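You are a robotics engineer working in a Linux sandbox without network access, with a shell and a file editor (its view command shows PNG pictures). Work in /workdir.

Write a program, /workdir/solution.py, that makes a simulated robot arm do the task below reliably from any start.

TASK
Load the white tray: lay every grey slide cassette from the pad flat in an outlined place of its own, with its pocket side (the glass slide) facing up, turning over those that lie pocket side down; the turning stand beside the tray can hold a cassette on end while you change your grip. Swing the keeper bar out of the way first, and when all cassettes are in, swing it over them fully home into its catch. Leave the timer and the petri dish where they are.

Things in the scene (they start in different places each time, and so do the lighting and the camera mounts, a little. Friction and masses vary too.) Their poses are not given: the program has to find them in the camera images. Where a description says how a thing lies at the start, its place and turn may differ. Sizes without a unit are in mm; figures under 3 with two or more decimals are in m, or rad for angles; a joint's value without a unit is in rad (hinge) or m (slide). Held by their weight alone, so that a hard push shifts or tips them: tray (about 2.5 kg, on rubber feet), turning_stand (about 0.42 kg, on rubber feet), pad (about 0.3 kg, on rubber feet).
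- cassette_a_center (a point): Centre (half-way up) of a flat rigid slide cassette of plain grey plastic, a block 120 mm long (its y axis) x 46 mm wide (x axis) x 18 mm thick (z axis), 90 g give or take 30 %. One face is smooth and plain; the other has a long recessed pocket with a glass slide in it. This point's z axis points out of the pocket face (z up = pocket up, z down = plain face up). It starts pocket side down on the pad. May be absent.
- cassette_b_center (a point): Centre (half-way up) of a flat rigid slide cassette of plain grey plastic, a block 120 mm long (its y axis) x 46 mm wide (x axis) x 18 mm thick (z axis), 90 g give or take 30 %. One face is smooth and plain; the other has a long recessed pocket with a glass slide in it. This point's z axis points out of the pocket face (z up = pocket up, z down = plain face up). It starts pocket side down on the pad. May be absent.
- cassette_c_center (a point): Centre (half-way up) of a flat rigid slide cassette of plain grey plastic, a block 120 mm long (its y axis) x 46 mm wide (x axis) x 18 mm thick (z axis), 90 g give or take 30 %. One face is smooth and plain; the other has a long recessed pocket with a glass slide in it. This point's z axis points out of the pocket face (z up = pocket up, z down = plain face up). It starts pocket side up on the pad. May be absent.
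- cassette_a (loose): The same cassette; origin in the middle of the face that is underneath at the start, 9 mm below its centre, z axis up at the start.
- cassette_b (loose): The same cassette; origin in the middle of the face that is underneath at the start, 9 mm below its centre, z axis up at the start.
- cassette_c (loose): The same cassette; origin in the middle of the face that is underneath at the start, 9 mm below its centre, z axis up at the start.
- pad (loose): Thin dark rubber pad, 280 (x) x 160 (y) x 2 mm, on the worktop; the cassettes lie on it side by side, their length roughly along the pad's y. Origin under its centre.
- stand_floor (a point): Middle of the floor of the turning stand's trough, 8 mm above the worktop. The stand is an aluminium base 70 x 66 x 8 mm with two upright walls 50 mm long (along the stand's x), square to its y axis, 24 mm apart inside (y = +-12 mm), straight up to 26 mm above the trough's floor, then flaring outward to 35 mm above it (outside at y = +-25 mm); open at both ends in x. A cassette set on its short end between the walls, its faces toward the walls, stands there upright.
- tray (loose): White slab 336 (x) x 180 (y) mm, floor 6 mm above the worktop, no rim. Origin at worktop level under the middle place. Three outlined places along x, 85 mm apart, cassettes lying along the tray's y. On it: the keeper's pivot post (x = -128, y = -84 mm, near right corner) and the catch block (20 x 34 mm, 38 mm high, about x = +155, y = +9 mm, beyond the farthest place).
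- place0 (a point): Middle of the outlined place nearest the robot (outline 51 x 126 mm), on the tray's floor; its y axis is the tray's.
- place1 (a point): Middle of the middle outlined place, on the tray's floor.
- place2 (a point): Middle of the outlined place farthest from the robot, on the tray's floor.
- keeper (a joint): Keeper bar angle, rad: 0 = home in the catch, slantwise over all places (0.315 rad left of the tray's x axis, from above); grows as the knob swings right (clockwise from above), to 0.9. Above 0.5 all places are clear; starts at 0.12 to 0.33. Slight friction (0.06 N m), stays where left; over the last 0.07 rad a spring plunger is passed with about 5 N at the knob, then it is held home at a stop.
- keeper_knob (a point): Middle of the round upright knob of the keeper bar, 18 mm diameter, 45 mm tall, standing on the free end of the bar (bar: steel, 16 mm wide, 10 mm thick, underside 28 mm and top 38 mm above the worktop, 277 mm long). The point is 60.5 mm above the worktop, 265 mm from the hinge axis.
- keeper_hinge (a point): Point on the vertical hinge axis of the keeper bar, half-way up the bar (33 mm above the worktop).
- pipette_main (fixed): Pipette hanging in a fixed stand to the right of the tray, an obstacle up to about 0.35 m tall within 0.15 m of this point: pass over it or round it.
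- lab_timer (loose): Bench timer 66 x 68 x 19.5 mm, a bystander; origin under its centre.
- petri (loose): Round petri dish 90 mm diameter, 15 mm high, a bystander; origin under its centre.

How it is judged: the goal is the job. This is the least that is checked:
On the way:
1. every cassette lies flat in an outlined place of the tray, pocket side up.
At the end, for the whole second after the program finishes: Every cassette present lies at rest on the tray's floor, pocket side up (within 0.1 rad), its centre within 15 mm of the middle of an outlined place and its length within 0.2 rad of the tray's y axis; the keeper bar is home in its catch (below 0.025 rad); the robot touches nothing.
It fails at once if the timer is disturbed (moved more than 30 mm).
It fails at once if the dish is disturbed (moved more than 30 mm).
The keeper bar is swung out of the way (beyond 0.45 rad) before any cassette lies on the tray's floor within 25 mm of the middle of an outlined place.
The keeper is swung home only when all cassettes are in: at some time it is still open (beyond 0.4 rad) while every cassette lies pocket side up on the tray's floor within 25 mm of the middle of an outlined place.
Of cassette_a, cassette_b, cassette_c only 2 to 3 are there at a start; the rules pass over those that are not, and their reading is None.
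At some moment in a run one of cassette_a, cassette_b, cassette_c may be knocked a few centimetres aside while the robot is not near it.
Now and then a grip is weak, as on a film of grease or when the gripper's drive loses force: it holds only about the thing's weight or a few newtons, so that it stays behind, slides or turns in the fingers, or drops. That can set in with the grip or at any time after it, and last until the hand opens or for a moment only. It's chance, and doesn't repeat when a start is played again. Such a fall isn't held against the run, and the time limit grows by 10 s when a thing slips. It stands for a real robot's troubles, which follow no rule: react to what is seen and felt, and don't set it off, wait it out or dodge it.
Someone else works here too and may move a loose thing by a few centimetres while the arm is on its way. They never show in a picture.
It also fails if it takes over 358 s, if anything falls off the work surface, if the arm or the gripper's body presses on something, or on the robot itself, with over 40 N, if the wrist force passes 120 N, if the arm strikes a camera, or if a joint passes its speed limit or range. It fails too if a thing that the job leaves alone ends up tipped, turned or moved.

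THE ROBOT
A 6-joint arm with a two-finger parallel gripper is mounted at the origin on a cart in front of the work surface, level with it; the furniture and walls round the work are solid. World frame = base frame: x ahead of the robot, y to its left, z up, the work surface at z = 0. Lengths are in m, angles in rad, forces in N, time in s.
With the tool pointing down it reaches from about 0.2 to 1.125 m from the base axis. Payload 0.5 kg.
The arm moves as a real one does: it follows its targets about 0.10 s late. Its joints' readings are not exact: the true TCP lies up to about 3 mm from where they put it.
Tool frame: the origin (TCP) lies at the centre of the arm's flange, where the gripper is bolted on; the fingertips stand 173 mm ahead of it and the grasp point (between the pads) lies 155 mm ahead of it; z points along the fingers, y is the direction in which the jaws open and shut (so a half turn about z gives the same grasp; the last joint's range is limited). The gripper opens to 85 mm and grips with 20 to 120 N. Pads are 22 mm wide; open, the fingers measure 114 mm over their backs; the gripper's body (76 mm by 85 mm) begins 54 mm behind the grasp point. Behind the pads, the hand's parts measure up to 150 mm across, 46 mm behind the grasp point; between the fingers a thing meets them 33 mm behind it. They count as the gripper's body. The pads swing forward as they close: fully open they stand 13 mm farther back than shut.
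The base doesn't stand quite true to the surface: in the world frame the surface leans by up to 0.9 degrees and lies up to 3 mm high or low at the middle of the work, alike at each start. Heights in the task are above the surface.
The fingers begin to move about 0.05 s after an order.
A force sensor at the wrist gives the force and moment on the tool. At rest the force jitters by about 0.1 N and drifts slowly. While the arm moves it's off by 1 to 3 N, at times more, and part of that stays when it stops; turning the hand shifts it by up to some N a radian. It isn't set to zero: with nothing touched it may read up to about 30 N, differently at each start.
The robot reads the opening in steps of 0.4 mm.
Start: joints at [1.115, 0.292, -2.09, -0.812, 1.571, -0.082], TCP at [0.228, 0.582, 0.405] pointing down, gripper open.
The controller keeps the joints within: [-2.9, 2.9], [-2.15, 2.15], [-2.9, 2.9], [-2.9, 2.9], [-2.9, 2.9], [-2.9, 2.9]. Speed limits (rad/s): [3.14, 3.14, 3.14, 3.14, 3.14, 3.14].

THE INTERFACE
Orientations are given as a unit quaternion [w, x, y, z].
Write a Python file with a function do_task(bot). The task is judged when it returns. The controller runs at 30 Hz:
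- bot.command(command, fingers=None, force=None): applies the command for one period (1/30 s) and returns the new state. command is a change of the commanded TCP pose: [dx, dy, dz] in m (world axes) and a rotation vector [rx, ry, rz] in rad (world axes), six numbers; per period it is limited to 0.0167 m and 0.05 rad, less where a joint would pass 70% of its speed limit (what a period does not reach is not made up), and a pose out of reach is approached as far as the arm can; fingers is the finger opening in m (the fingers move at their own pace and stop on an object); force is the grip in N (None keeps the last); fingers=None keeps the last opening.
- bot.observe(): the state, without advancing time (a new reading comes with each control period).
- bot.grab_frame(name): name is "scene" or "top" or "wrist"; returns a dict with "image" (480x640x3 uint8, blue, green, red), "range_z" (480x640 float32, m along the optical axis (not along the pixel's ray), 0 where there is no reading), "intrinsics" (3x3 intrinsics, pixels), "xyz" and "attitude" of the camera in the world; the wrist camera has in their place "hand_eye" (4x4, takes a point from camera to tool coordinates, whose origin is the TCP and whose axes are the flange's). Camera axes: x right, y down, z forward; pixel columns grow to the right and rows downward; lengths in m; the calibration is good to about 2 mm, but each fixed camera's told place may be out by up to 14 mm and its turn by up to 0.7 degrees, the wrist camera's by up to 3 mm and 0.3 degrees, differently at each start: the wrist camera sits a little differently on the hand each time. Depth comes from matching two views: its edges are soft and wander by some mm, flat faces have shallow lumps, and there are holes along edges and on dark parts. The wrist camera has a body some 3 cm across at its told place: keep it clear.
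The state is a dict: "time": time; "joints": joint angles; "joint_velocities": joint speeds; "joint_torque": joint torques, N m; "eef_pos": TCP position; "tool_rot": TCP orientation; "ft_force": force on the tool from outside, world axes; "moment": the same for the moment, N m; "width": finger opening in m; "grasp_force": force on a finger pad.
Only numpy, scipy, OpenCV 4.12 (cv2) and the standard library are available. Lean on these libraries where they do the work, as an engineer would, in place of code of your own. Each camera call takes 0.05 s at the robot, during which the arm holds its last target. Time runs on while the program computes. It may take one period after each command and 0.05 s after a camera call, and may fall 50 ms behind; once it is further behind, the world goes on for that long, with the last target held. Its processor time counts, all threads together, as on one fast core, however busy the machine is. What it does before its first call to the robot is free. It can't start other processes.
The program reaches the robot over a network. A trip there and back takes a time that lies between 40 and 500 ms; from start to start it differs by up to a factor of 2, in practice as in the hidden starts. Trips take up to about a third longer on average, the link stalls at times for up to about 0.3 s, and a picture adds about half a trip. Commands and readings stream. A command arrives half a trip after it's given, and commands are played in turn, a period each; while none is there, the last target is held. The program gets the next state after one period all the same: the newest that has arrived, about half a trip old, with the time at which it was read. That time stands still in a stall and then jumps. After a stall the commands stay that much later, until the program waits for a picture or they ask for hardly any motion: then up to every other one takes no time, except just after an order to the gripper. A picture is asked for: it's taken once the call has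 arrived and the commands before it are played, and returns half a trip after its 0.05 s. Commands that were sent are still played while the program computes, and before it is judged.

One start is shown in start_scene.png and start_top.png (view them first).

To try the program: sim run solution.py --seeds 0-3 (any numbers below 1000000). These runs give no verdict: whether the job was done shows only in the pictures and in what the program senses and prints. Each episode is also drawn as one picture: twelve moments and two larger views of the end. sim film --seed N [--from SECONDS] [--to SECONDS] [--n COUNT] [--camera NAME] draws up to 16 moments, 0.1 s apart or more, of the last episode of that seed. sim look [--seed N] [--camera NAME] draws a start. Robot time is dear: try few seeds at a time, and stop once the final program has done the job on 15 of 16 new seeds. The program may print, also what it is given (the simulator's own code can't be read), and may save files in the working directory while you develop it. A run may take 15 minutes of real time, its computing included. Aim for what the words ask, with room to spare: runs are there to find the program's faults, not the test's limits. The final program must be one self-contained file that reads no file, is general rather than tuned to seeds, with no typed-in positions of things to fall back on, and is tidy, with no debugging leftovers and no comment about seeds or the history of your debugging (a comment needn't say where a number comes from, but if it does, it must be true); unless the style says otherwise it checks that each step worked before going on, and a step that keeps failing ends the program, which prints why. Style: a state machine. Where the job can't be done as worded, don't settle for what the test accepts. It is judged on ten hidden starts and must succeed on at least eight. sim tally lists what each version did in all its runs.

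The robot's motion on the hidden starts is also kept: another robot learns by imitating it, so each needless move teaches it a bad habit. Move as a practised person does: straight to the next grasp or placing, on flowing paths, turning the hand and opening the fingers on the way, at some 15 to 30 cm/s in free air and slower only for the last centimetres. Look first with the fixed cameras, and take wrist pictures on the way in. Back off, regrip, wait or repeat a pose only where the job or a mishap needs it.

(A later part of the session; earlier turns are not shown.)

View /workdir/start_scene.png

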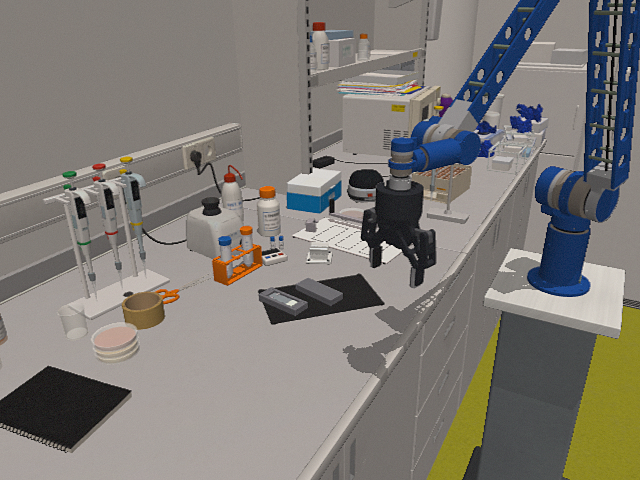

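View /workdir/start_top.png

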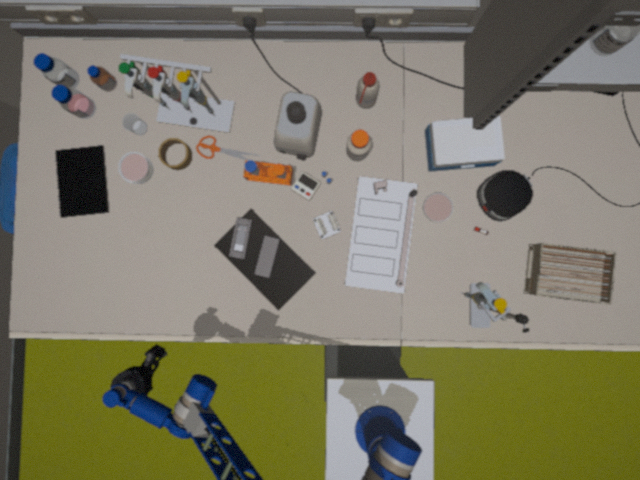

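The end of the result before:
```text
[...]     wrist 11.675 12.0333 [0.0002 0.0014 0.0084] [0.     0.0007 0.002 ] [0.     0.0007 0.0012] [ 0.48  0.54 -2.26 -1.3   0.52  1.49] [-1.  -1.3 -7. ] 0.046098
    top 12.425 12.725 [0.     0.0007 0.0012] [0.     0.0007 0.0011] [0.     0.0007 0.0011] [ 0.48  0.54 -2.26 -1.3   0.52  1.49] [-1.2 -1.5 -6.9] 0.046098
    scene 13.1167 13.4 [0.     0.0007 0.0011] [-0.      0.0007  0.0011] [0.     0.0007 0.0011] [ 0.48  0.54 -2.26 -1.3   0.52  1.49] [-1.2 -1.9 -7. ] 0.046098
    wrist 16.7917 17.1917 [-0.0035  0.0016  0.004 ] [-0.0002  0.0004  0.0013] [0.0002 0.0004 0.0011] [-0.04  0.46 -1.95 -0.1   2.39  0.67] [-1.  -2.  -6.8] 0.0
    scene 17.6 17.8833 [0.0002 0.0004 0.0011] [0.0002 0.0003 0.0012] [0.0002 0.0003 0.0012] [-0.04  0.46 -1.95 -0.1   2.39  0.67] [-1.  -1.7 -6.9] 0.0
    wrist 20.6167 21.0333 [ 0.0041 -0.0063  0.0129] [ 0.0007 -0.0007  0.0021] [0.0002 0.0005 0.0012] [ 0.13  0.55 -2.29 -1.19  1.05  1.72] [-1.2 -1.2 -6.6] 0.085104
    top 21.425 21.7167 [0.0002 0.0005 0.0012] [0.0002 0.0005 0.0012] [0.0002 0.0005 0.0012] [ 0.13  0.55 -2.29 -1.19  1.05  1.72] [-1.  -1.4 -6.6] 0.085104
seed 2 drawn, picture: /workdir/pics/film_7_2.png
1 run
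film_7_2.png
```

```bash
cd /workdir; cat > v2.py <<'E'
import pickle,cv2,numpy as np
from scipy.spatial.transform import Rotation as Rot
from scipy.optimize import least_squares
log,fr=pickle.load(open('data/e0.pkl','rb'))
A=[];B=[]
for f in fr:
    if f['name']!='wrist': continue
    K=f['intrinsics'];z=f['range_z'];v,u=np.mgrid[:480,:640]
    P=np.dstack([(u-K[0,2])/K[0,0]*z,(v-K[1,2])/K[1,1]*z,z]);H=f['hand_eye']
    P=P@H[:3,:3].T+H[:3,3];s=f['s']
    P=P@Rot.from_quat(s['tool_rot'],scalar_first=True).as_matrix().T+s['eef_pos']
    im=cv2.applyColorMap(np.clip((P[...,2]+.015)/.06*255,0,255).astype('uint8'),cv2.COLORMAP_TURBO);im[z==0]=0
    A.append(f['image']);B.append(im);print(z[z>0].min())
cv2.imwrite('/tmp/a.png',np.vstack([np.hstack(A[:3]),np.hstack(B[:3])]))
cv2.imwrite('/tmp/b.png',np.vstack([np.hstack(A[3:]),np.hstack(B[3:])]))
X=[f['image'] for f in fr if f['name']!='wrist']
cv2.imwrite('/tmp/c.png',np.vstack([np.hstack(X[:3]),np.hstack(X[3:])]))
q=np.array([l[0]['joints'] for l in log]);p=np.array([l[0]['eef_pos'] for l in log]);R=Rot.from_quat([l[0]['tool_rot'] for l in log],scalar_first=True)
E=lambda a,x:Rot.from_euler(a,np.atleast_1d(x))
import itertools
for s5,s6 in itertools.product((1,-1),(1,-1)):
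  for off in (0,np.pi/2,-np.pi/2,np.pi):
    R1=E('z',q[:,0]);R2=R1*E('y',q[:,1]);R3=R2*E('y',-q[:,2]);R4=R3*E('y',q[:,3]+off)
    for ax in 'xz':
      R5=R4*E(ax,s5*q[:,4])
      for ax6 in 'xyz':
        R6=R5*E(ax6,s6*q[:,5]);D=R6.inv()*R;e=(D*D.mean().inv()).magnitude().max()
        if e<.02:
            print(s5,s6,off,ax,ax6,e,D.mean().as_matrix().round(3))
            M=np.concatenate([np.tile([[0],[0],[1.]],(len(q),1,1)),R1.as_matrix()[:,:,:2],R2.as_matrix()[:,:,[0,2]],R3.as_matrix()[:,:,[0,2]],R4.as_matrix()[:,:,[0,2]],R.as_matrix()[:,:,2:]],2).reshape(-1,10)
            x=np.linalg.lstsq(M,p.ravel())[0];print(x.round(4),abs(M@x-p.ravel()).max())
E
python3 v2.py
```

View /tmp/a.png

View /tmp/b.png

View /tmp/c.png

```text
0.055706896
0.055399828
0.054977328
0.055977803
0.055417825
0.055652875
1 -1 0 z y 1.4554934933099972e-14 [[ 0. -1. -0.]
 [-0.  0. -1.]
 [ 1.  0. -0.]]
[ 0.2419 -0.      0.0511  0.      0.5574  0.      0.4589  0.      0.1466
  0.0381] 9.992007221626409e-16
1 -1 -1.5707963267948966 x y 1.1501706445444044e-15 [[ 1.  0.  0.]
 [ 0. -0. -1.]
 [-0.  1. -0.]]
[ 0.2419 -0.      0.0511  0.      0.5574 -0.      0.4589  0.1466  0.
  0.0381] 4.996003610813204e-16
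-1 -1 1.5707963267948966 x y 8.515240065627017e-16 [[-1. -0.  0.]
 [-0.  0. -1.]
 [ 0. -1.  0.]]
[ 0.2419 -0.      0.0511  0.      0.5574 -0.      0.4589 -0.1466 -0.
  0.0381] 8.881784197001252e-16
-1 -1 3.141592653589793 z y 1.4230465243570698e-14 [[-0.  1.  0.]
 [-0.  0. -1.]
 [-1. -0.  0.]]
[ 0.2419 -0.      0.0511  0.      0.5574 -0.      0.4589  0.     -0.1466
  0.0381] 6.661338147750939e-16
```

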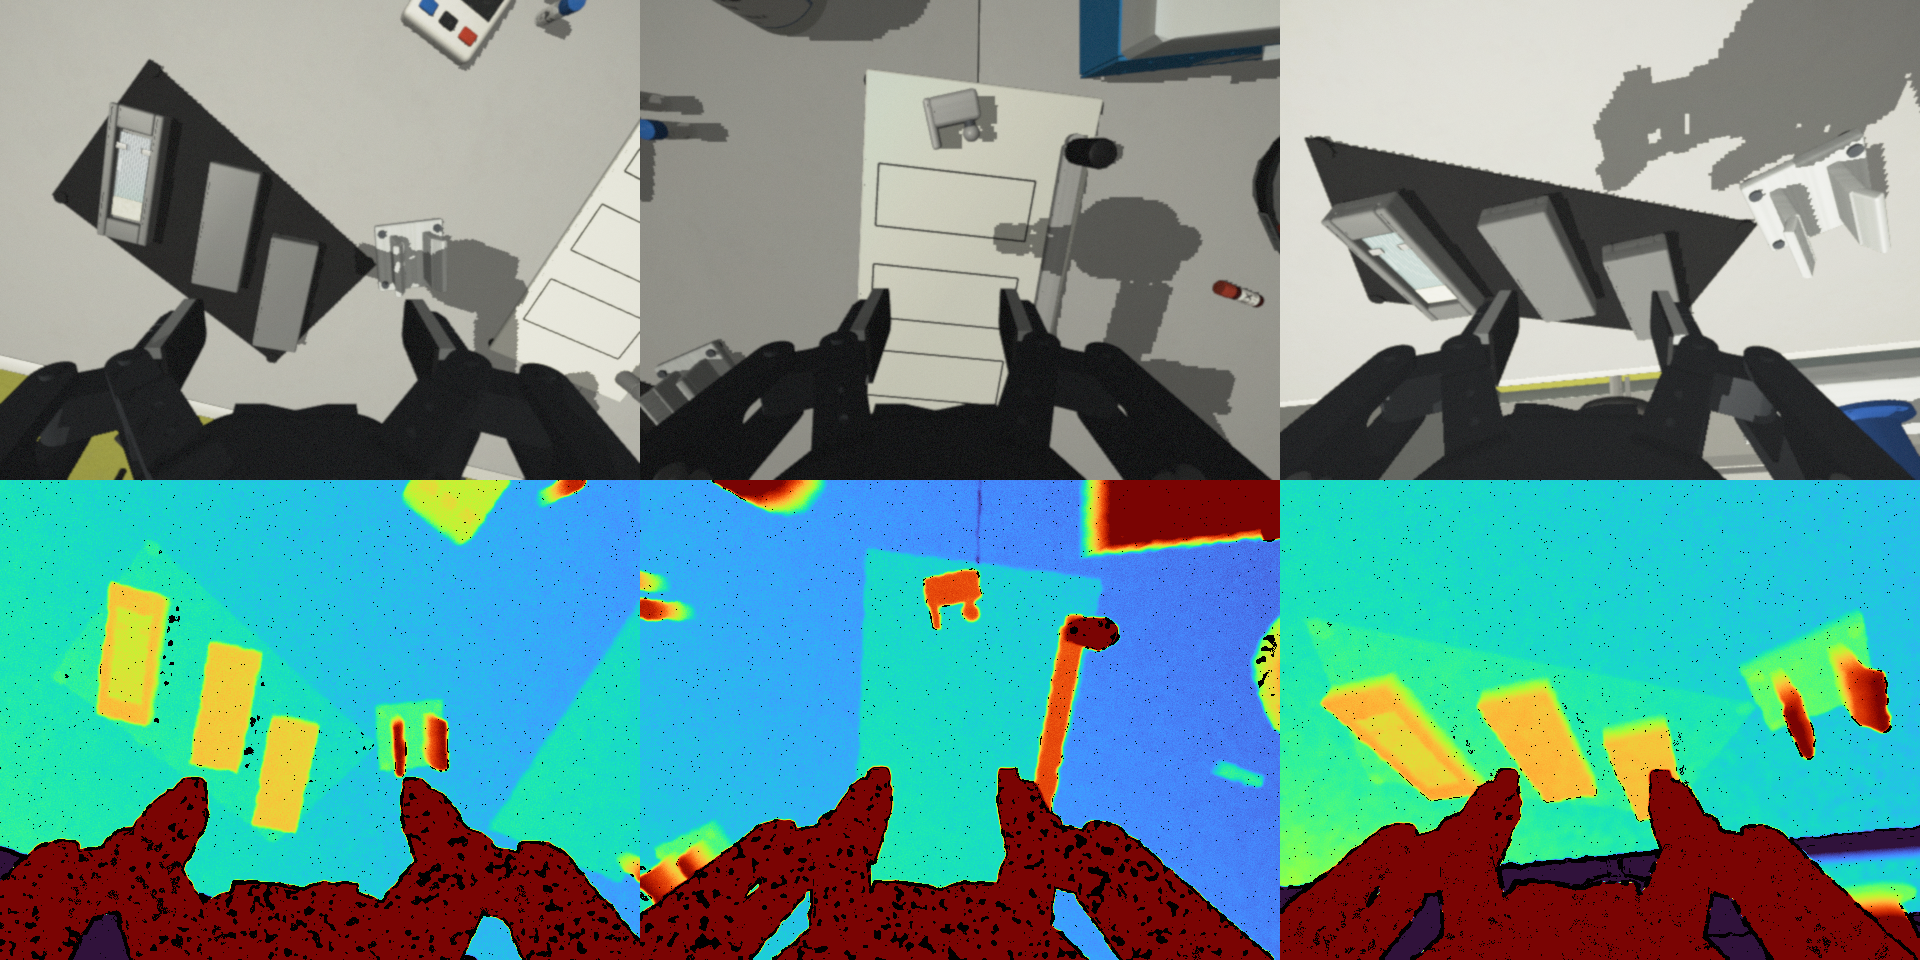

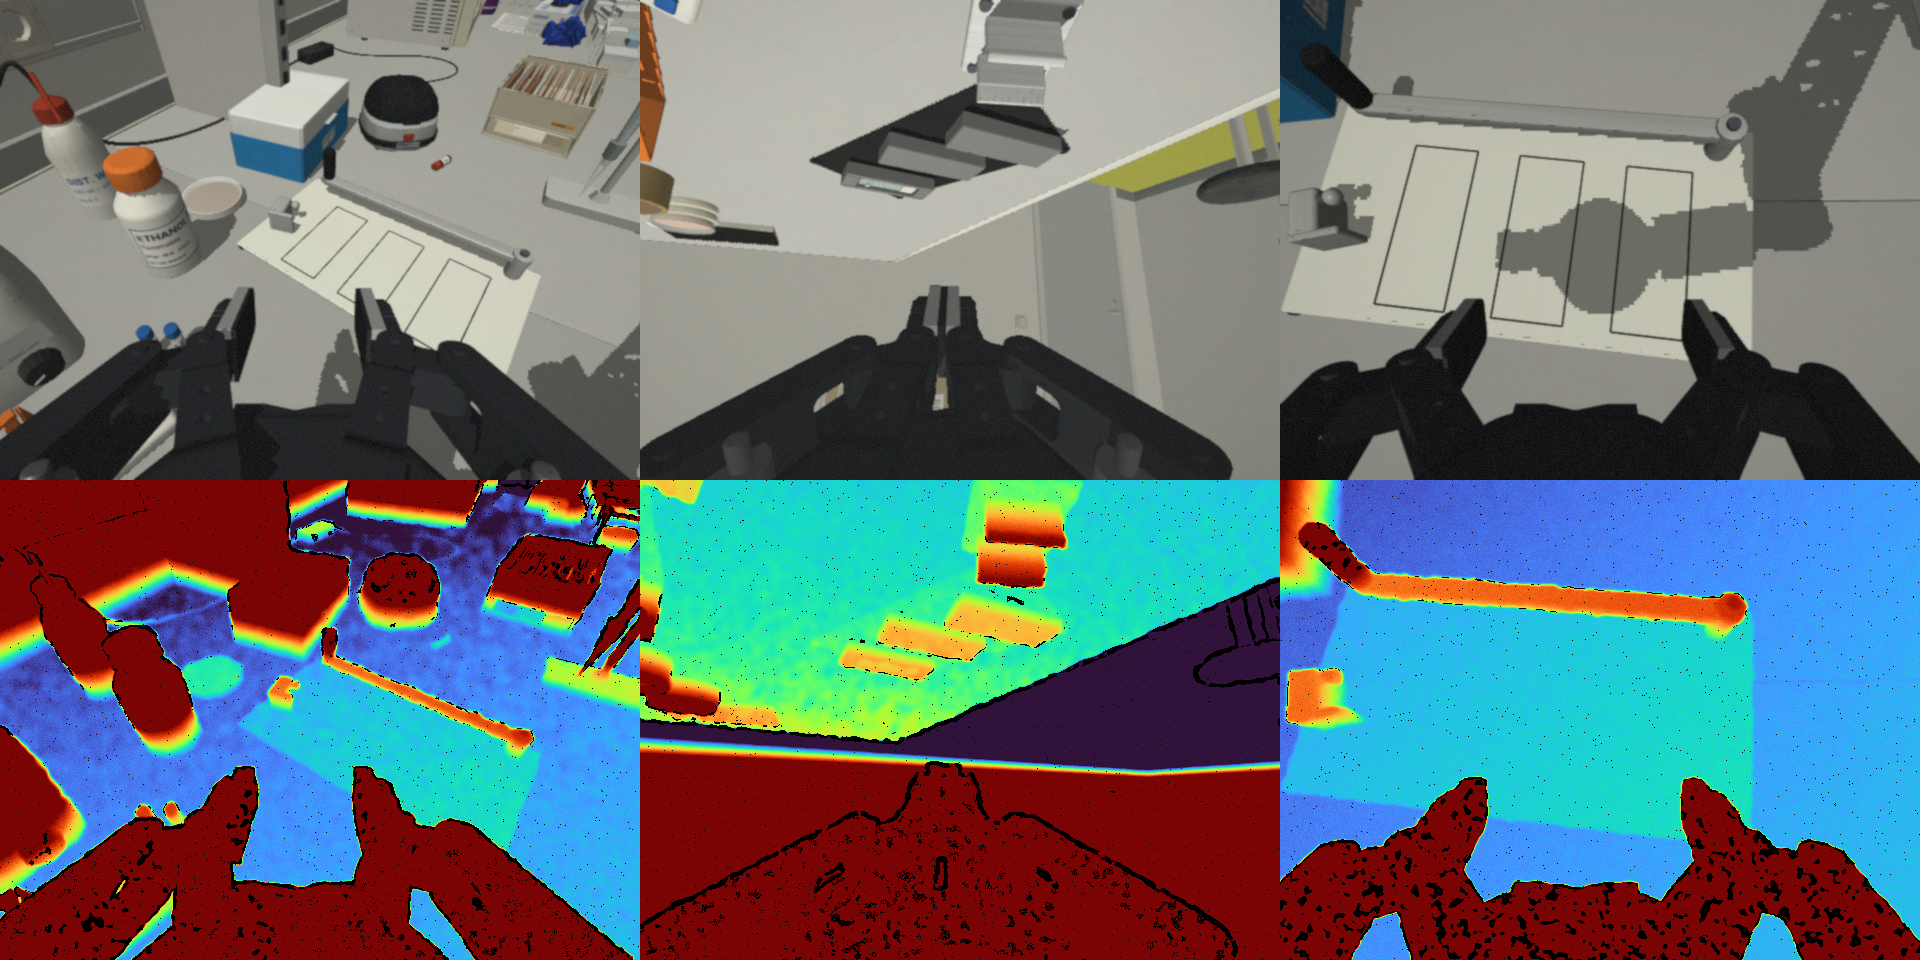

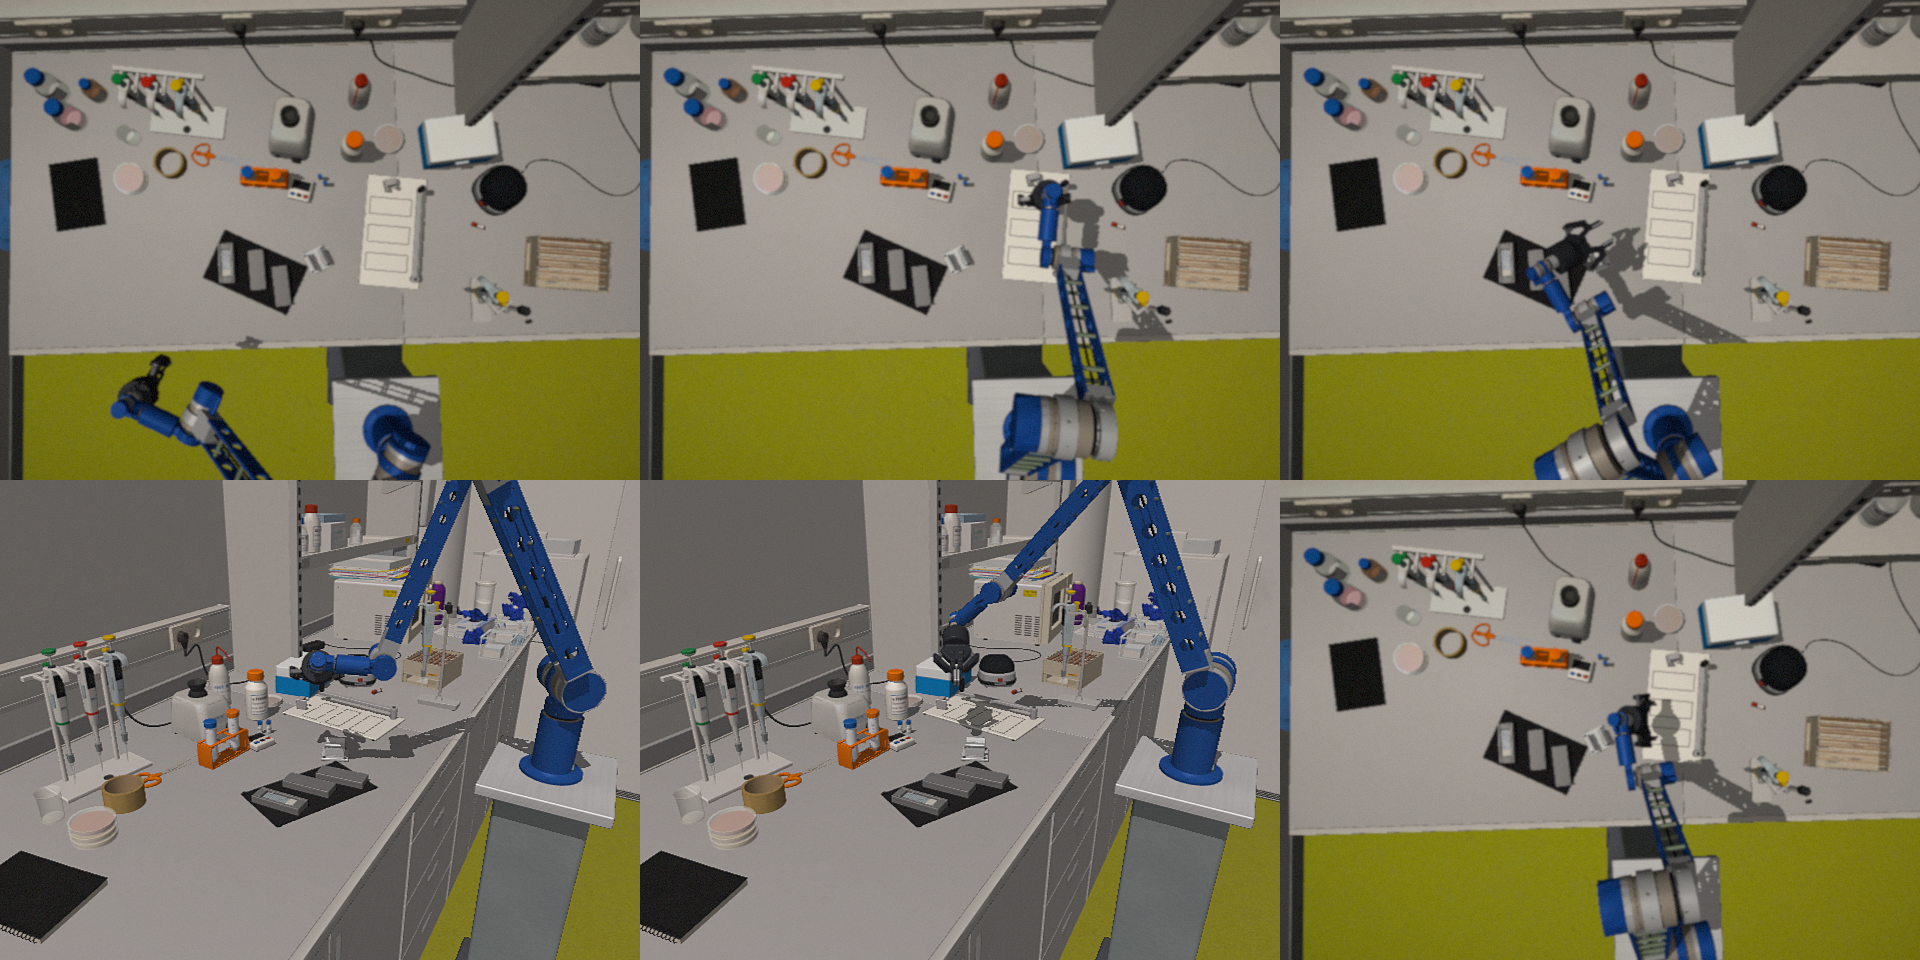

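```bash
cd /workdir; cat > v3.py <<'E'
import pickle,cv2,glob,numpy as np
from scipy.spatial.transform import Rotation as Rot
log,fr=pickle.load(open('data/e0.pkl','rb'))
W=[f for f in fr if f['name']=='wrist']
def tool(f):
    K=f['intrinsics'];z=f['range_z'];v,u=np.mgrid[:480,:640]
    P=np.dstack([(u-K[0,2])/K[0,0]*z,(v-K[1,2])/K[1,1]*z,z]);H=f['hand_eye']
    return (P@H[:3,:3].T+H[:3,3])[z>0]*1000
def world(f):
    s=f['s2'];return tool(f)@Rot.from_quat(s['tool_rot'],scalar_first=True).as_matrix().T+s['eef_pos']*1000
def plot(sets,x0,y0,sc=4,w=640,h=480):
    im=np.full((h,w,3),255,'uint8')
    for g in range(-1000,1000,10):
        c=(170,)*3 if g%50==0 else (225,)*3
        cv2.line(im,(int((g-x0)*sc),0),(int((g-x0)*sc),h),c);cv2.line(im,(0,h-int((g-y0)*sc)),(w,h-int((g-y0)*sc)),c)
        if g%20==0: cv2.putText(im,str(g),(int((g-x0)*sc),h-2),0,.35,0);cv2.putText(im,str(g),(0,h-int((g-y0)*sc)),0,.35,0)
    for p,c in zip(sets,[(255,0,0),(0,0,255),(0,160,0),(0,0,0),(200,0,200),(0,160,200)]):
        u=((p[:,0]-x0)*sc).astype(int);v=(h-(p[:,1]-y0)*sc).astype(int);k=(u>=0)&(u<w)&(v>=0)&(v<h);im[v[k],u[k]]=c
    return im
if __name__=='__main__':
    T=[tool(f) for f in W];T=[t[t[:,2]<180] for t in T]
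    a=[plot([T[3][:,[1,2]]],-80,65),plot([T[3][:,[0,2]]],-80,65),plot([T[0][:,[1,2]]],-80,65)]
    C=[tool(pickle.load(open(p,'rb'))['wrist']) for p in sorted(glob.glob('data/c*'))]
    for t in C+T:
        t=t[(t[:,2]<180)&(t[:,2]>135)&(t[:,0]>5)&(t[:,0]<18)];tip=np.percentile(t[:,2],99.5);k=t[(t[:,2]>tip-18)&(t[:,2]<tip-4)]
        l=k[k[:,1]>0];r=k[k[:,1]<0];f=k[k[:,0]>np.percentile(k[:,0],90)-1.5]
        print('tip',tip.round(1),'x',np.percentile(k[:,0],[70,90]).round(1),'y',np.percentile(l[:,1],[10,50,95]).round(1),np.percentile(r[:,1],[90,50,5]).round(1))
    S=[world(W[i]) for i in (0,2,4)];p=S[0];m=p[(p[:,2]>30)&(p[:,2]<55)&(np.hypot(p[:,0]-530,p[:,1]-200)<70)];c=m.mean(0);c[2]=0;print(c)
    yaw=cv2.minAreaRect(m[:,:2].astype('f4'));print(yaw);ang=np.radians(yaw[2]%90);c[:2]=yaw[0]
    S=[(p-c)@Rot.from_euler('z',ang).as_matrix() for p in S];S=[p[(abs(p[:,:2])<45).all(1)] for p in S]
    b=[plot([p[abs(p[:,0])<18][:,[1,2]] for p in S],-45,-5,7),plot([p[p[:,2]>9][:,[0,1]] for p in S],-60,-45,5),plot([p[:,[0,2]] for p in S],-45,-5,7)]
    cv2.imwrite('/tmp/a.png',np.vstack([np.hstack(a),np.hstack(b)]))
E
python3 v3.py
```

View /tmp/a.png

```text
tip 162.1 x [11.7 12.2] y [43.  44.8 54.4] [-42.5 -44.7 -54. ]
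tip 161.3 x [9.6 9.9] y [43.7 46.7 55.8] [-41.4 -43.5 -52.3]
tip 161.3 x [9.4 9.9] y [43.2 45.6 54.2] [-41.9 -43.5 -52.6]
tip 163.0 x [10.3 10.6] y [40.4 43.3 52.4] [-44.5 -46.1 -54.4]
tip 165.9 x [12.  12.7] y [42.4 44.  54.9] [-42.4 -43.1 -53.7]
tip 168.3 x [13.5 14. ] y [43.3 44.8 55.8] [-41.4 -42.  -54.3]
tip 161.7 x [9.5 9.9] y [43.2 45.8 54.3] [-41.7 -44.  -53. ]
tip 169.9 x [9.1 9.5] y [26.  29.1 36.6] [-24.5 -27.6 -35.2]
tip 168.5 x [9.4 9.9] y [30.4 33.5 41.4] [-29.3 -31.7 -40. ]
tip 170.4 x [9.3 9.7] y [24.  27.4 34.5] [-22.5 -26.4 -34.3]
tip 171.6 x [9.5 9.8] y [ 1.2  5.5 11.7] [ -1.   -4.7 -10.7]
tip 161.4 x [9.4 9.9] y [43.  45.5 54.3] [-41.7 -43.8 -52. ]
[513.78582952 189.90887579   0.        ]
((501.79510498046875, 185.23538208007812), (72.49598693847656, 50.79582595825195), 23.72325325012207)
```

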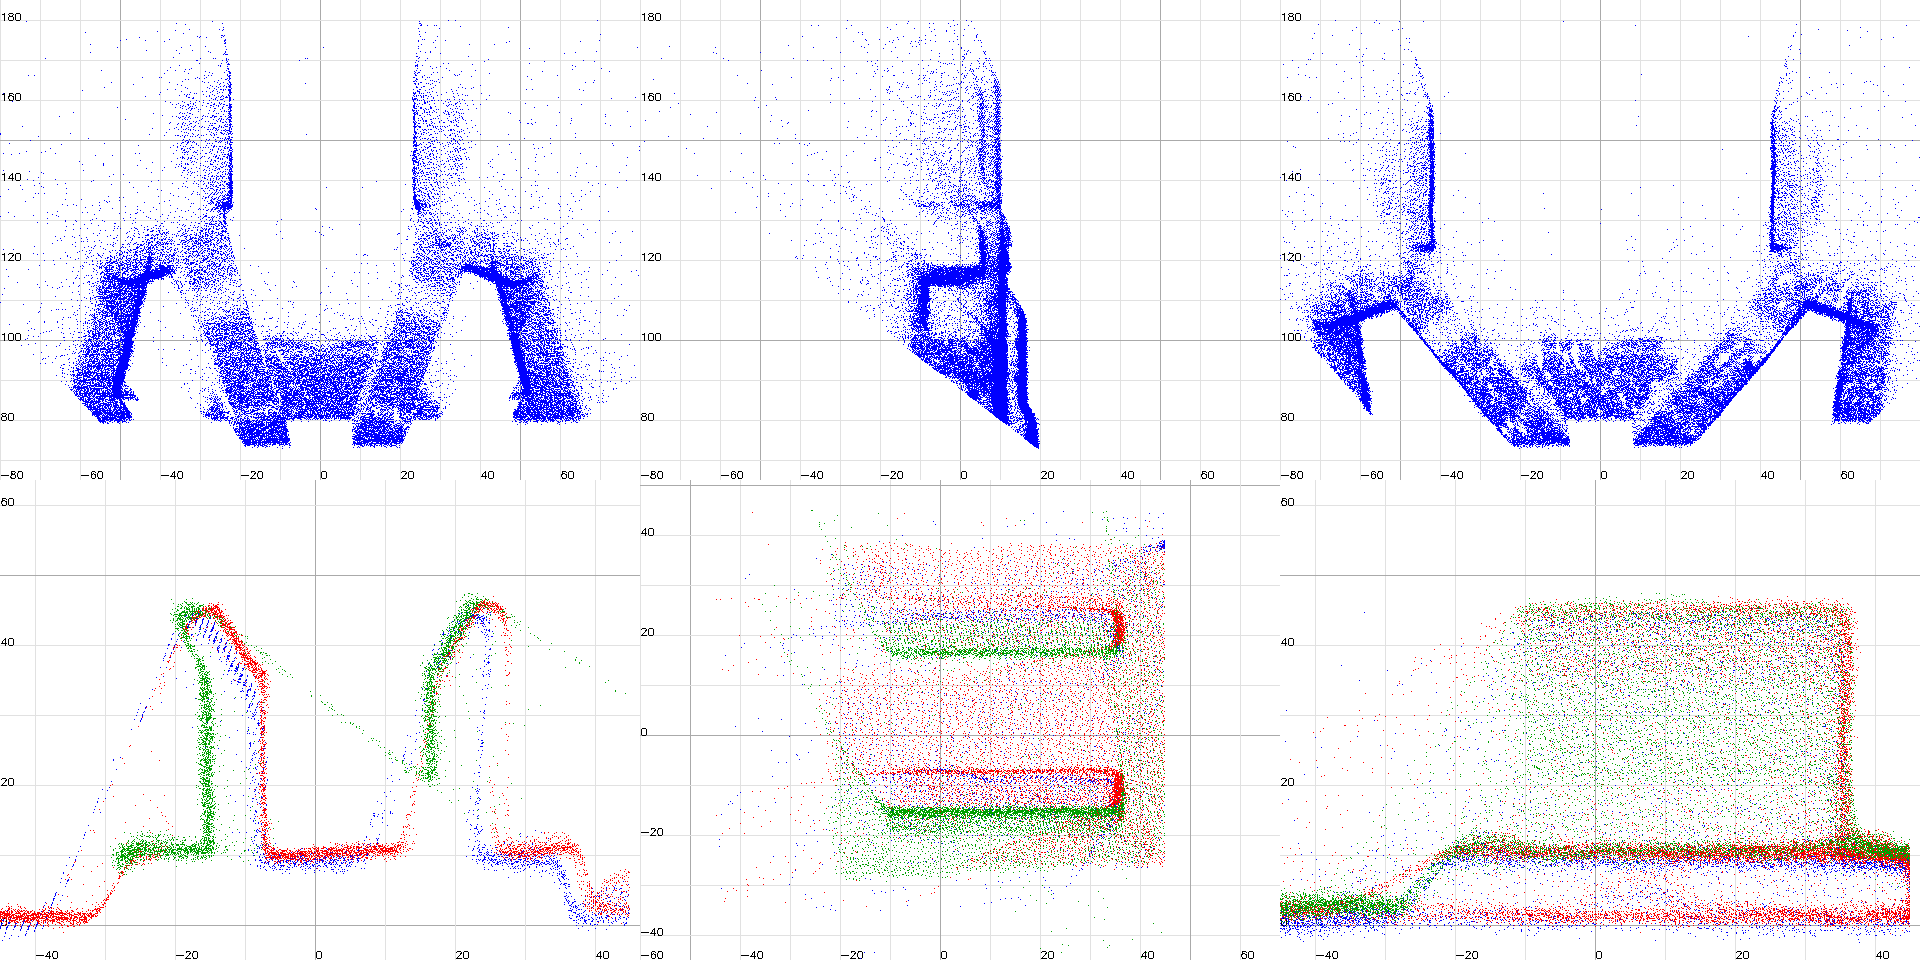

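```bash
cd /workdir; cat > solution.py <<'E'
"""Load slide cassettes into the tray, pocket side up, and close the keeper bar over them.

The top camera gives a first map. Every approach pauses once for a wrist picture, in which the
known shapes are fitted to the depth image. A cassette that lies pocket side down is gripped near
one end with the hand leaning, stood in the turning stand, gripped from its other face, laid down.

Poses are 4x4 matrices in the bench frame (the world frame levelled to the measured worktop).
A hand pose has the tool's axes and its origin at the pinch point, near the fingertips.
"""
import itertools
from collections import Counter, namedtuple
from dataclasses import dataclass

import cv2
import numpy as np
from scipy.optimize import least_squares, linear_sum_assignment
from scipy.spatial.transform import Rotation

cv2.setNumThreads(1)

RATE = 30
PINCH = 0.160                   # flange to pinch point
FINGERTIP = 0.173               # flange to fingertips, jaws shut
FREE_SPEED, NEAR_SPEED, TOUCH_SPEED = 0.28, 0.10, 0.04
TURN_SPEED, JOINT_SPEED = 1.15, 1.4
BUMP_FORCE = 15.0
CASSETTE_GRIP, KNOB_GRIP = 45.0, 25.0
MAX_LEAN = np.radians(66)
JOINT_LOW = np.array([-2.8, -2.05, -2.8, -2.8, 0.3, -2.8])
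JOINT_HIGH = np.array([2.8, 2.05, 2.8, 2.8, 2.8, 2.8])

HALF = np.array([0.023, 0.060, 0.009])          # half sizes of a cassette
TRAY_HALF, TRAY_FLOOR = np.array([0.168, 0.090]), 0.006
PLACES, OUTLINE_HALF = (-0.085, 0.0, 0.085), np.array([0.0255, 0.063])
HINGE, HOME_YAW = (-0.128, -0.084), 0.315
KNOB_ARM, KNOB_WIDTH, BAR_TOP = 0.265, 0.018, 0.038
KEEPER_OPEN, KEEPER_CLEAR, KEEPER_LATCH, KEEPER_HOME = 0.62, 0.52, 0.09, 0.015
STAND_FLOOR, STAND_DEPTH = 0.008, 0.035


class Mishap(Exception):
    """A step did not work; `resume` is the state to go on with."""

    def __init__(self, why, resume="decide"):
        super().__init__(why)
        self.resume = resume


class Bump(Exception):
    """The hand ran into something."""


class Dropped(Exception):
    """The jaws closed on nothing while they should have been holding."""


# ---------------------------------------------------------------- geometry

def pose(rotation=None, position=(0, 0, 0)):
    T = np.eye(4)
    if rotation is not None:
        T[:3, :3] = rotation
    T[:3, 3] = position
    return T


def shift(x=0.0, y=0.0, z=0.0):
    return pose(None, (x, y, z))


def planar(x, y, yaw, z=0.0):
    c, s = np.cos(yaw), np.sin(yaw)
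    return pose([[c, -s, 0], [s, c, 0], [0, 0, 1]], (x, y, z))


def twist(six):
    return pose(Rotation.from_rotvec(six[3:]).as_matrix(), six[:3])


def quaternion_pose(quaternion, position):
    return pose(Rotation.from_quat(quaternion, scalar_first=True).as_matrix(), position)


inv = np.linalg.inv
FLIP = np.diag([1.0, -1.0, -1.0, 1.0])          # half a turn about x


def apply(T, points):
    return points @ T[:3, :3].T + T[:3, 3]


def yaw_of(T):
    return np.arctan2(T[1, 0], T[0, 0])


def wrap(angle):
    return (angle + np.pi) % (2 * np.pi) - np.pi


def distance(A, B):
    return np.linalg.norm(A[:3, 3] - B[:3, 3])


def angle_between(A, B):
    return np.arccos(np.clip((np.sum(A[:3, :3] * B[:3, :3]) - 1) / 2, -1, 1))


def lattice(*axes):
    return np.array(list(itertools.product(*axes)), float)


def hand_coordinates(T):
    """(x, y, z, yaw, lean, roll), the yaw counted so that the last joint never wraps round."""
    yaw, lean, roll = Rotation.from_matrix((T @ FLIP)[:3, :3]).as_euler("ZYX")
    bearing = np.arctan2(T[1, 3], T[0, 3])
    return np.r_[T[:3, 3], bearing + wrap(yaw - bearing), lean, roll]


def hand_poses(coordinates):
    coordinates = np.asarray(coordinates, float)
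    T = np.zeros(coordinates.shape[:-1] + (4, 4))
    T[..., :3, :3] = Rotation.from_euler("ZYX", coordinates[..., 3:]).as_matrix()
    T[..., :3, 3], T[..., 3, 3] = coordinates[..., :3], 1
    return T @ FLIP


Box = namedtuple("Box", "pose half")


def box_distance(points, boxes):
    """Signed distance from each point to the nearest of the boxes."""
    nearest = np.full(points.shape[:-1], np.inf)
    for T, half in boxes:
        q = np.abs((points - T[:3, 3]) @ T[:3, :3]) - half
        out = np.maximum(q, 0)
        inside = np.minimum(np.maximum(np.maximum(q[..., 0], q[..., 1]), q[..., 2]), 0)
        nearest = np.minimum(nearest, np.sqrt(np.einsum("...i,...i", out, out)) + inside)
    return nearest


def moved(T, boxes):
    return [Box(T @ box.pose, box.half) for box in boxes]


# ---------------------------------------------------------------- shapes

def slab(half_x, half_y, top):
    """A plate on the worktop; it reaches as far below, so that its underside attracts no fit."""
    return Box(np.eye(4), np.array([half_x, half_y, top]))


TRAY_SLAB = [slab(*TRAY_HALF, TRAY_FLOOR)]
TRAY_FITTINGS = [Box(planar(0.148, 0.007, HOME_YAW, 0.019), np.array([0.019, 0.019, 0.019])),
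                 Box(shift(*HINGE, 0.022), np.array([0.011, 0.011, 0.022]))]
KEEPER = [Box(shift(0.1385, 0, 0.033), np.array([0.1385, 0.008, 0.005])),
          Box(shift(KNOB_ARM, 0, 0.0605), np.array([0.009, 0.009, 0.0225]))]
STAND = [slab(0.035, 0.033, STAND_FLOOR)] + [
    box for side in (-1, 1) for box in (
        Box(shift(0, side * 0.016, 0.019), np.array([0.025, 0.004, 0.015])),
        Box(twist([0, side * 0.0182, 0.037, -side * 0.66, 0, 0]), np.array([0.025, 0.0033, 0.006])))]
CASSETTE_EDGES = lattice((-1, 0, 1), np.linspace(-1, 1, 9), (-1, 1)) * HALF


def cassette_skin():
    """Evenly spread points on a cassette's faces, with their normals."""
    points, normals = [], []
    for axis, side in itertools.product(range(3), (-1, 1)):
        ticks = [np.linspace(0.0025 - h, h - 0.0025, round(h / 0.003)) for h in HALF]
        ticks[axis] = [side * HALF[axis]]
        points.append(lattice(*ticks))
        normals.append(np.tile(side * np.eye(3)[axis], (len(points[-1]), 1)))
    return np.vstack(points), np.vstack(normals)


SKIN, SKIN_NORMALS = cassette_skin()


def over_pocket(points):
    return (np.abs(points[:, 0]) < 0.017) & (np.abs(points[:, 1]) < 0.048)


def fingertip(opening):
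    """How far the fingertips stand ahead of the pinch point; the pads swing on 57 mm links."""
    return FINGERTIP - PINCH - 0.057 + np.sqrt(0.057 ** 2 - (opening / 2 - 0.005) ** 2)


def hand_spheres(opening):
    """The hand as rows of (x, y, z, radius) in its own frame."""
    jaw, tip = opening / 2, fingertip(opening)
    half = np.vstack([
        lattice(np.linspace(-0.011, 0.011, 4), jaw + np.array([0, 0.007, 0.014]),
                tip - np.array([0, 0.008, 0.018, 0.032]), [0]),
        [[0, jaw + 0.012, tip - 0.048, 0.013], [0, jaw + 0.022, tip - 0.058, 0.014],
         [0, jaw + 0.022, tip - 0.078, 0.016], [0, 0.012, -0.054, 0.016]],
        lattice((-0.034, 0.034), (0.012, 0.036), [-0.063], [0.005])])
    body_and_camera = [[0, 0, -0.100, 0.044], [0, 0, -0.140, 0.044], [0.074, 0.005, -0.129, 0.024]]
    return np.vstack([half, half * [1, -1, 1, 1], body_and_camera])


def solve_arm(hands):
    """Joint angles (NaN out of reach) and the two ends of the wrist link, for (n, 4, 4) hand poses.

    The link lengths were fitted to the robot's own joint and TCP readings.
    """
    shoulder, offset, upper, fore, link, flange = 0.2419, 0.0511, 0.5574, 0.4589, 0.1466, 0.0381
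    x, z = hands[:, :3, 0], hands[:, :3, 2]
    outer = hands[:, :3, 3] - (PINCH + flange) * z
    with np.errstate(invalid="ignore", divide="ignore"):
        q1 = np.arctan2(outer[:, 1], outer[:, 0]) - np.arcsin(offset / np.hypot(*outer[:, :2].T))
        ahead = np.c_[np.cos(q1), np.sin(q1), 0 * q1]
        left = np.c_[-np.sin(q1), np.cos(q1), 0 * q1]
        q5 = np.arccos(-np.sum(z * left, 1))
        along = np.cross(z, left) / np.sin(q5)[:, None]
        q6 = np.arctan2(np.sum(x * np.cross(z, along), 1), np.sum(x * along, 1))
        inner = outer - link * along
        r, h = np.sum(inner * ahead, 1), inner[:, 2] - shoulder
        q3 = -np.arccos((r * r + h * h - upper ** 2 - fore ** 2) / (2 * upper * fore))
        q2 = np.arctan2(r, h) + np.arctan2(fore * np.sin(q3), upper + fore * np.cos(q3))
        q4 = np.arctan2(-along[:, 2], np.sum(along * ahead, 1)) + np.pi / 2 - q2 + q3
    return np.c_[q1, q2, q3, q4, q5, q6], np.stack([outer, inner], 1)


def reachable(hands):
    joints = solve_arm(hands)[0]
    return np.all((joints > JOINT_LOW) & (joints < JOINT_HIGH), 1) & (-hands[:, 2, 2] > np.cos(MAX_LEAN))


# ---------------------------------------------------------------- pictures

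class HeightMap:
    """Highest point per cell of a patch of the bench; rows run along x, columns along y."""

    def __init__(self, points, centre, radius, cell):
        self.cell, self.corner = cell, np.asarray(centre[:2]) - radius
        size = int(2 * radius / cell) + 1
        index = self.index(points)
        inside = np.all((index >= 0) & (index < size), 1)
        self.height = np.full((size, size), -1.0, np.float32)
        np.maximum.at(self.height, tuple(index[inside].T), points[inside, 2].astype(np.float32))

    def index(self, points):
        return np.rint((points[..., :2] - self.corner) / self.cell).astype(int)

    def centres(self, z):
        rows, columns = np.indices(self.height.shape)
        return np.dstack([self.corner[0] + rows * self.cell, self.corner[1] + columns * self.cell,
                          np.full(rows.shape, z)])

    def at(self, points):
        index = np.clip(self.index(points), 0, len(self.height) - 1)
        return self.height[index[..., 0], index[..., 1]]

    def polygon(self, box, origin, grow=0.0):
        """A box's footprint as fixed-point (1/16 cell) OpenCV vertices, measured from `origin`."""
        corners = apply(box.pose, lattice((-1, 1), (-1, 1), (-1, 1)) * (box.half + grow))
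        cells = (corners[:, 1::-1] - origin[::-1]) / self.cell
        return cv2.convexHull(np.rint(cells * 16).astype(np.int32))

    def erase(self, boxes, grow, value):
        for box in boxes:
            cv2.fillConvexPoly(self.height, self.polygon(box, self.corner, grow), value, shift=4)

    def best_match(self, image, template_at, yaws, method=cv2.TM_CCORR):
        best = (-np.inf, None)
        for yaw in yaws:
            template = template_at(yaw)
            _, score, _, (column, row) = cv2.minMaxLoc(cv2.matchTemplate(image, template, method))
            if score > best[0]:
                x, y = self.corner + (np.array([row, column]) + len(template) // 2) * self.cell
                best = (score, planar(x, y, yaw))
        return best

    def find(self, boxes, yaws, ceiling, border):
        """Best (score, pose) of a shape with bare bench round it; 1 is a full and perfect view."""
        known = (self.height > -0.5).astype(np.float32)
        h = np.clip(self.height, 0, ceiling) / np.float32(ceiling)
        reach = int((np.hypot(*boxes[0].half[:2]) + border) / self.cell) + 1
        origin = np.full(2, -reach * self.cell)

        def template_at(yaw):
            shape, weight = np.zeros((2, 2 * reach + 1, 2 * reach + 1), np.float32)
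            turned = moved(planar(0, 0, yaw), boxes)
            cv2.fillConvexPoly(weight, self.polygon(turned[0], origin, border), 1.0, shift=4)
            for top, i in sorted((box.pose[2, 3] + box.half[2], i) for i, box in enumerate(turned)):
                cv2.fillConvexPoly(shape, self.polygon(turned[i], origin, -self.cell / 2),
                                   min(top / ceiling, 1.0), shift=4)
            # Correlated with (known h^2, known h, known) this sums shape^2 / 2 - (h - shape)^2.
            return np.dstack([-weight, 2 * shape, -shape ** 2 / 2]) / (np.sum(shape ** 2) / 2)

        return self.best_match(np.dstack([known * h * h, known * h, known]), template_at, yaws)


class View:
    """A colour and depth picture as a point cloud in the bench frame."""

    def __init__(self, frame, camera, step):
        self.depth, self.K, self.camera = frame["range_z"], frame["intrinsics"], camera
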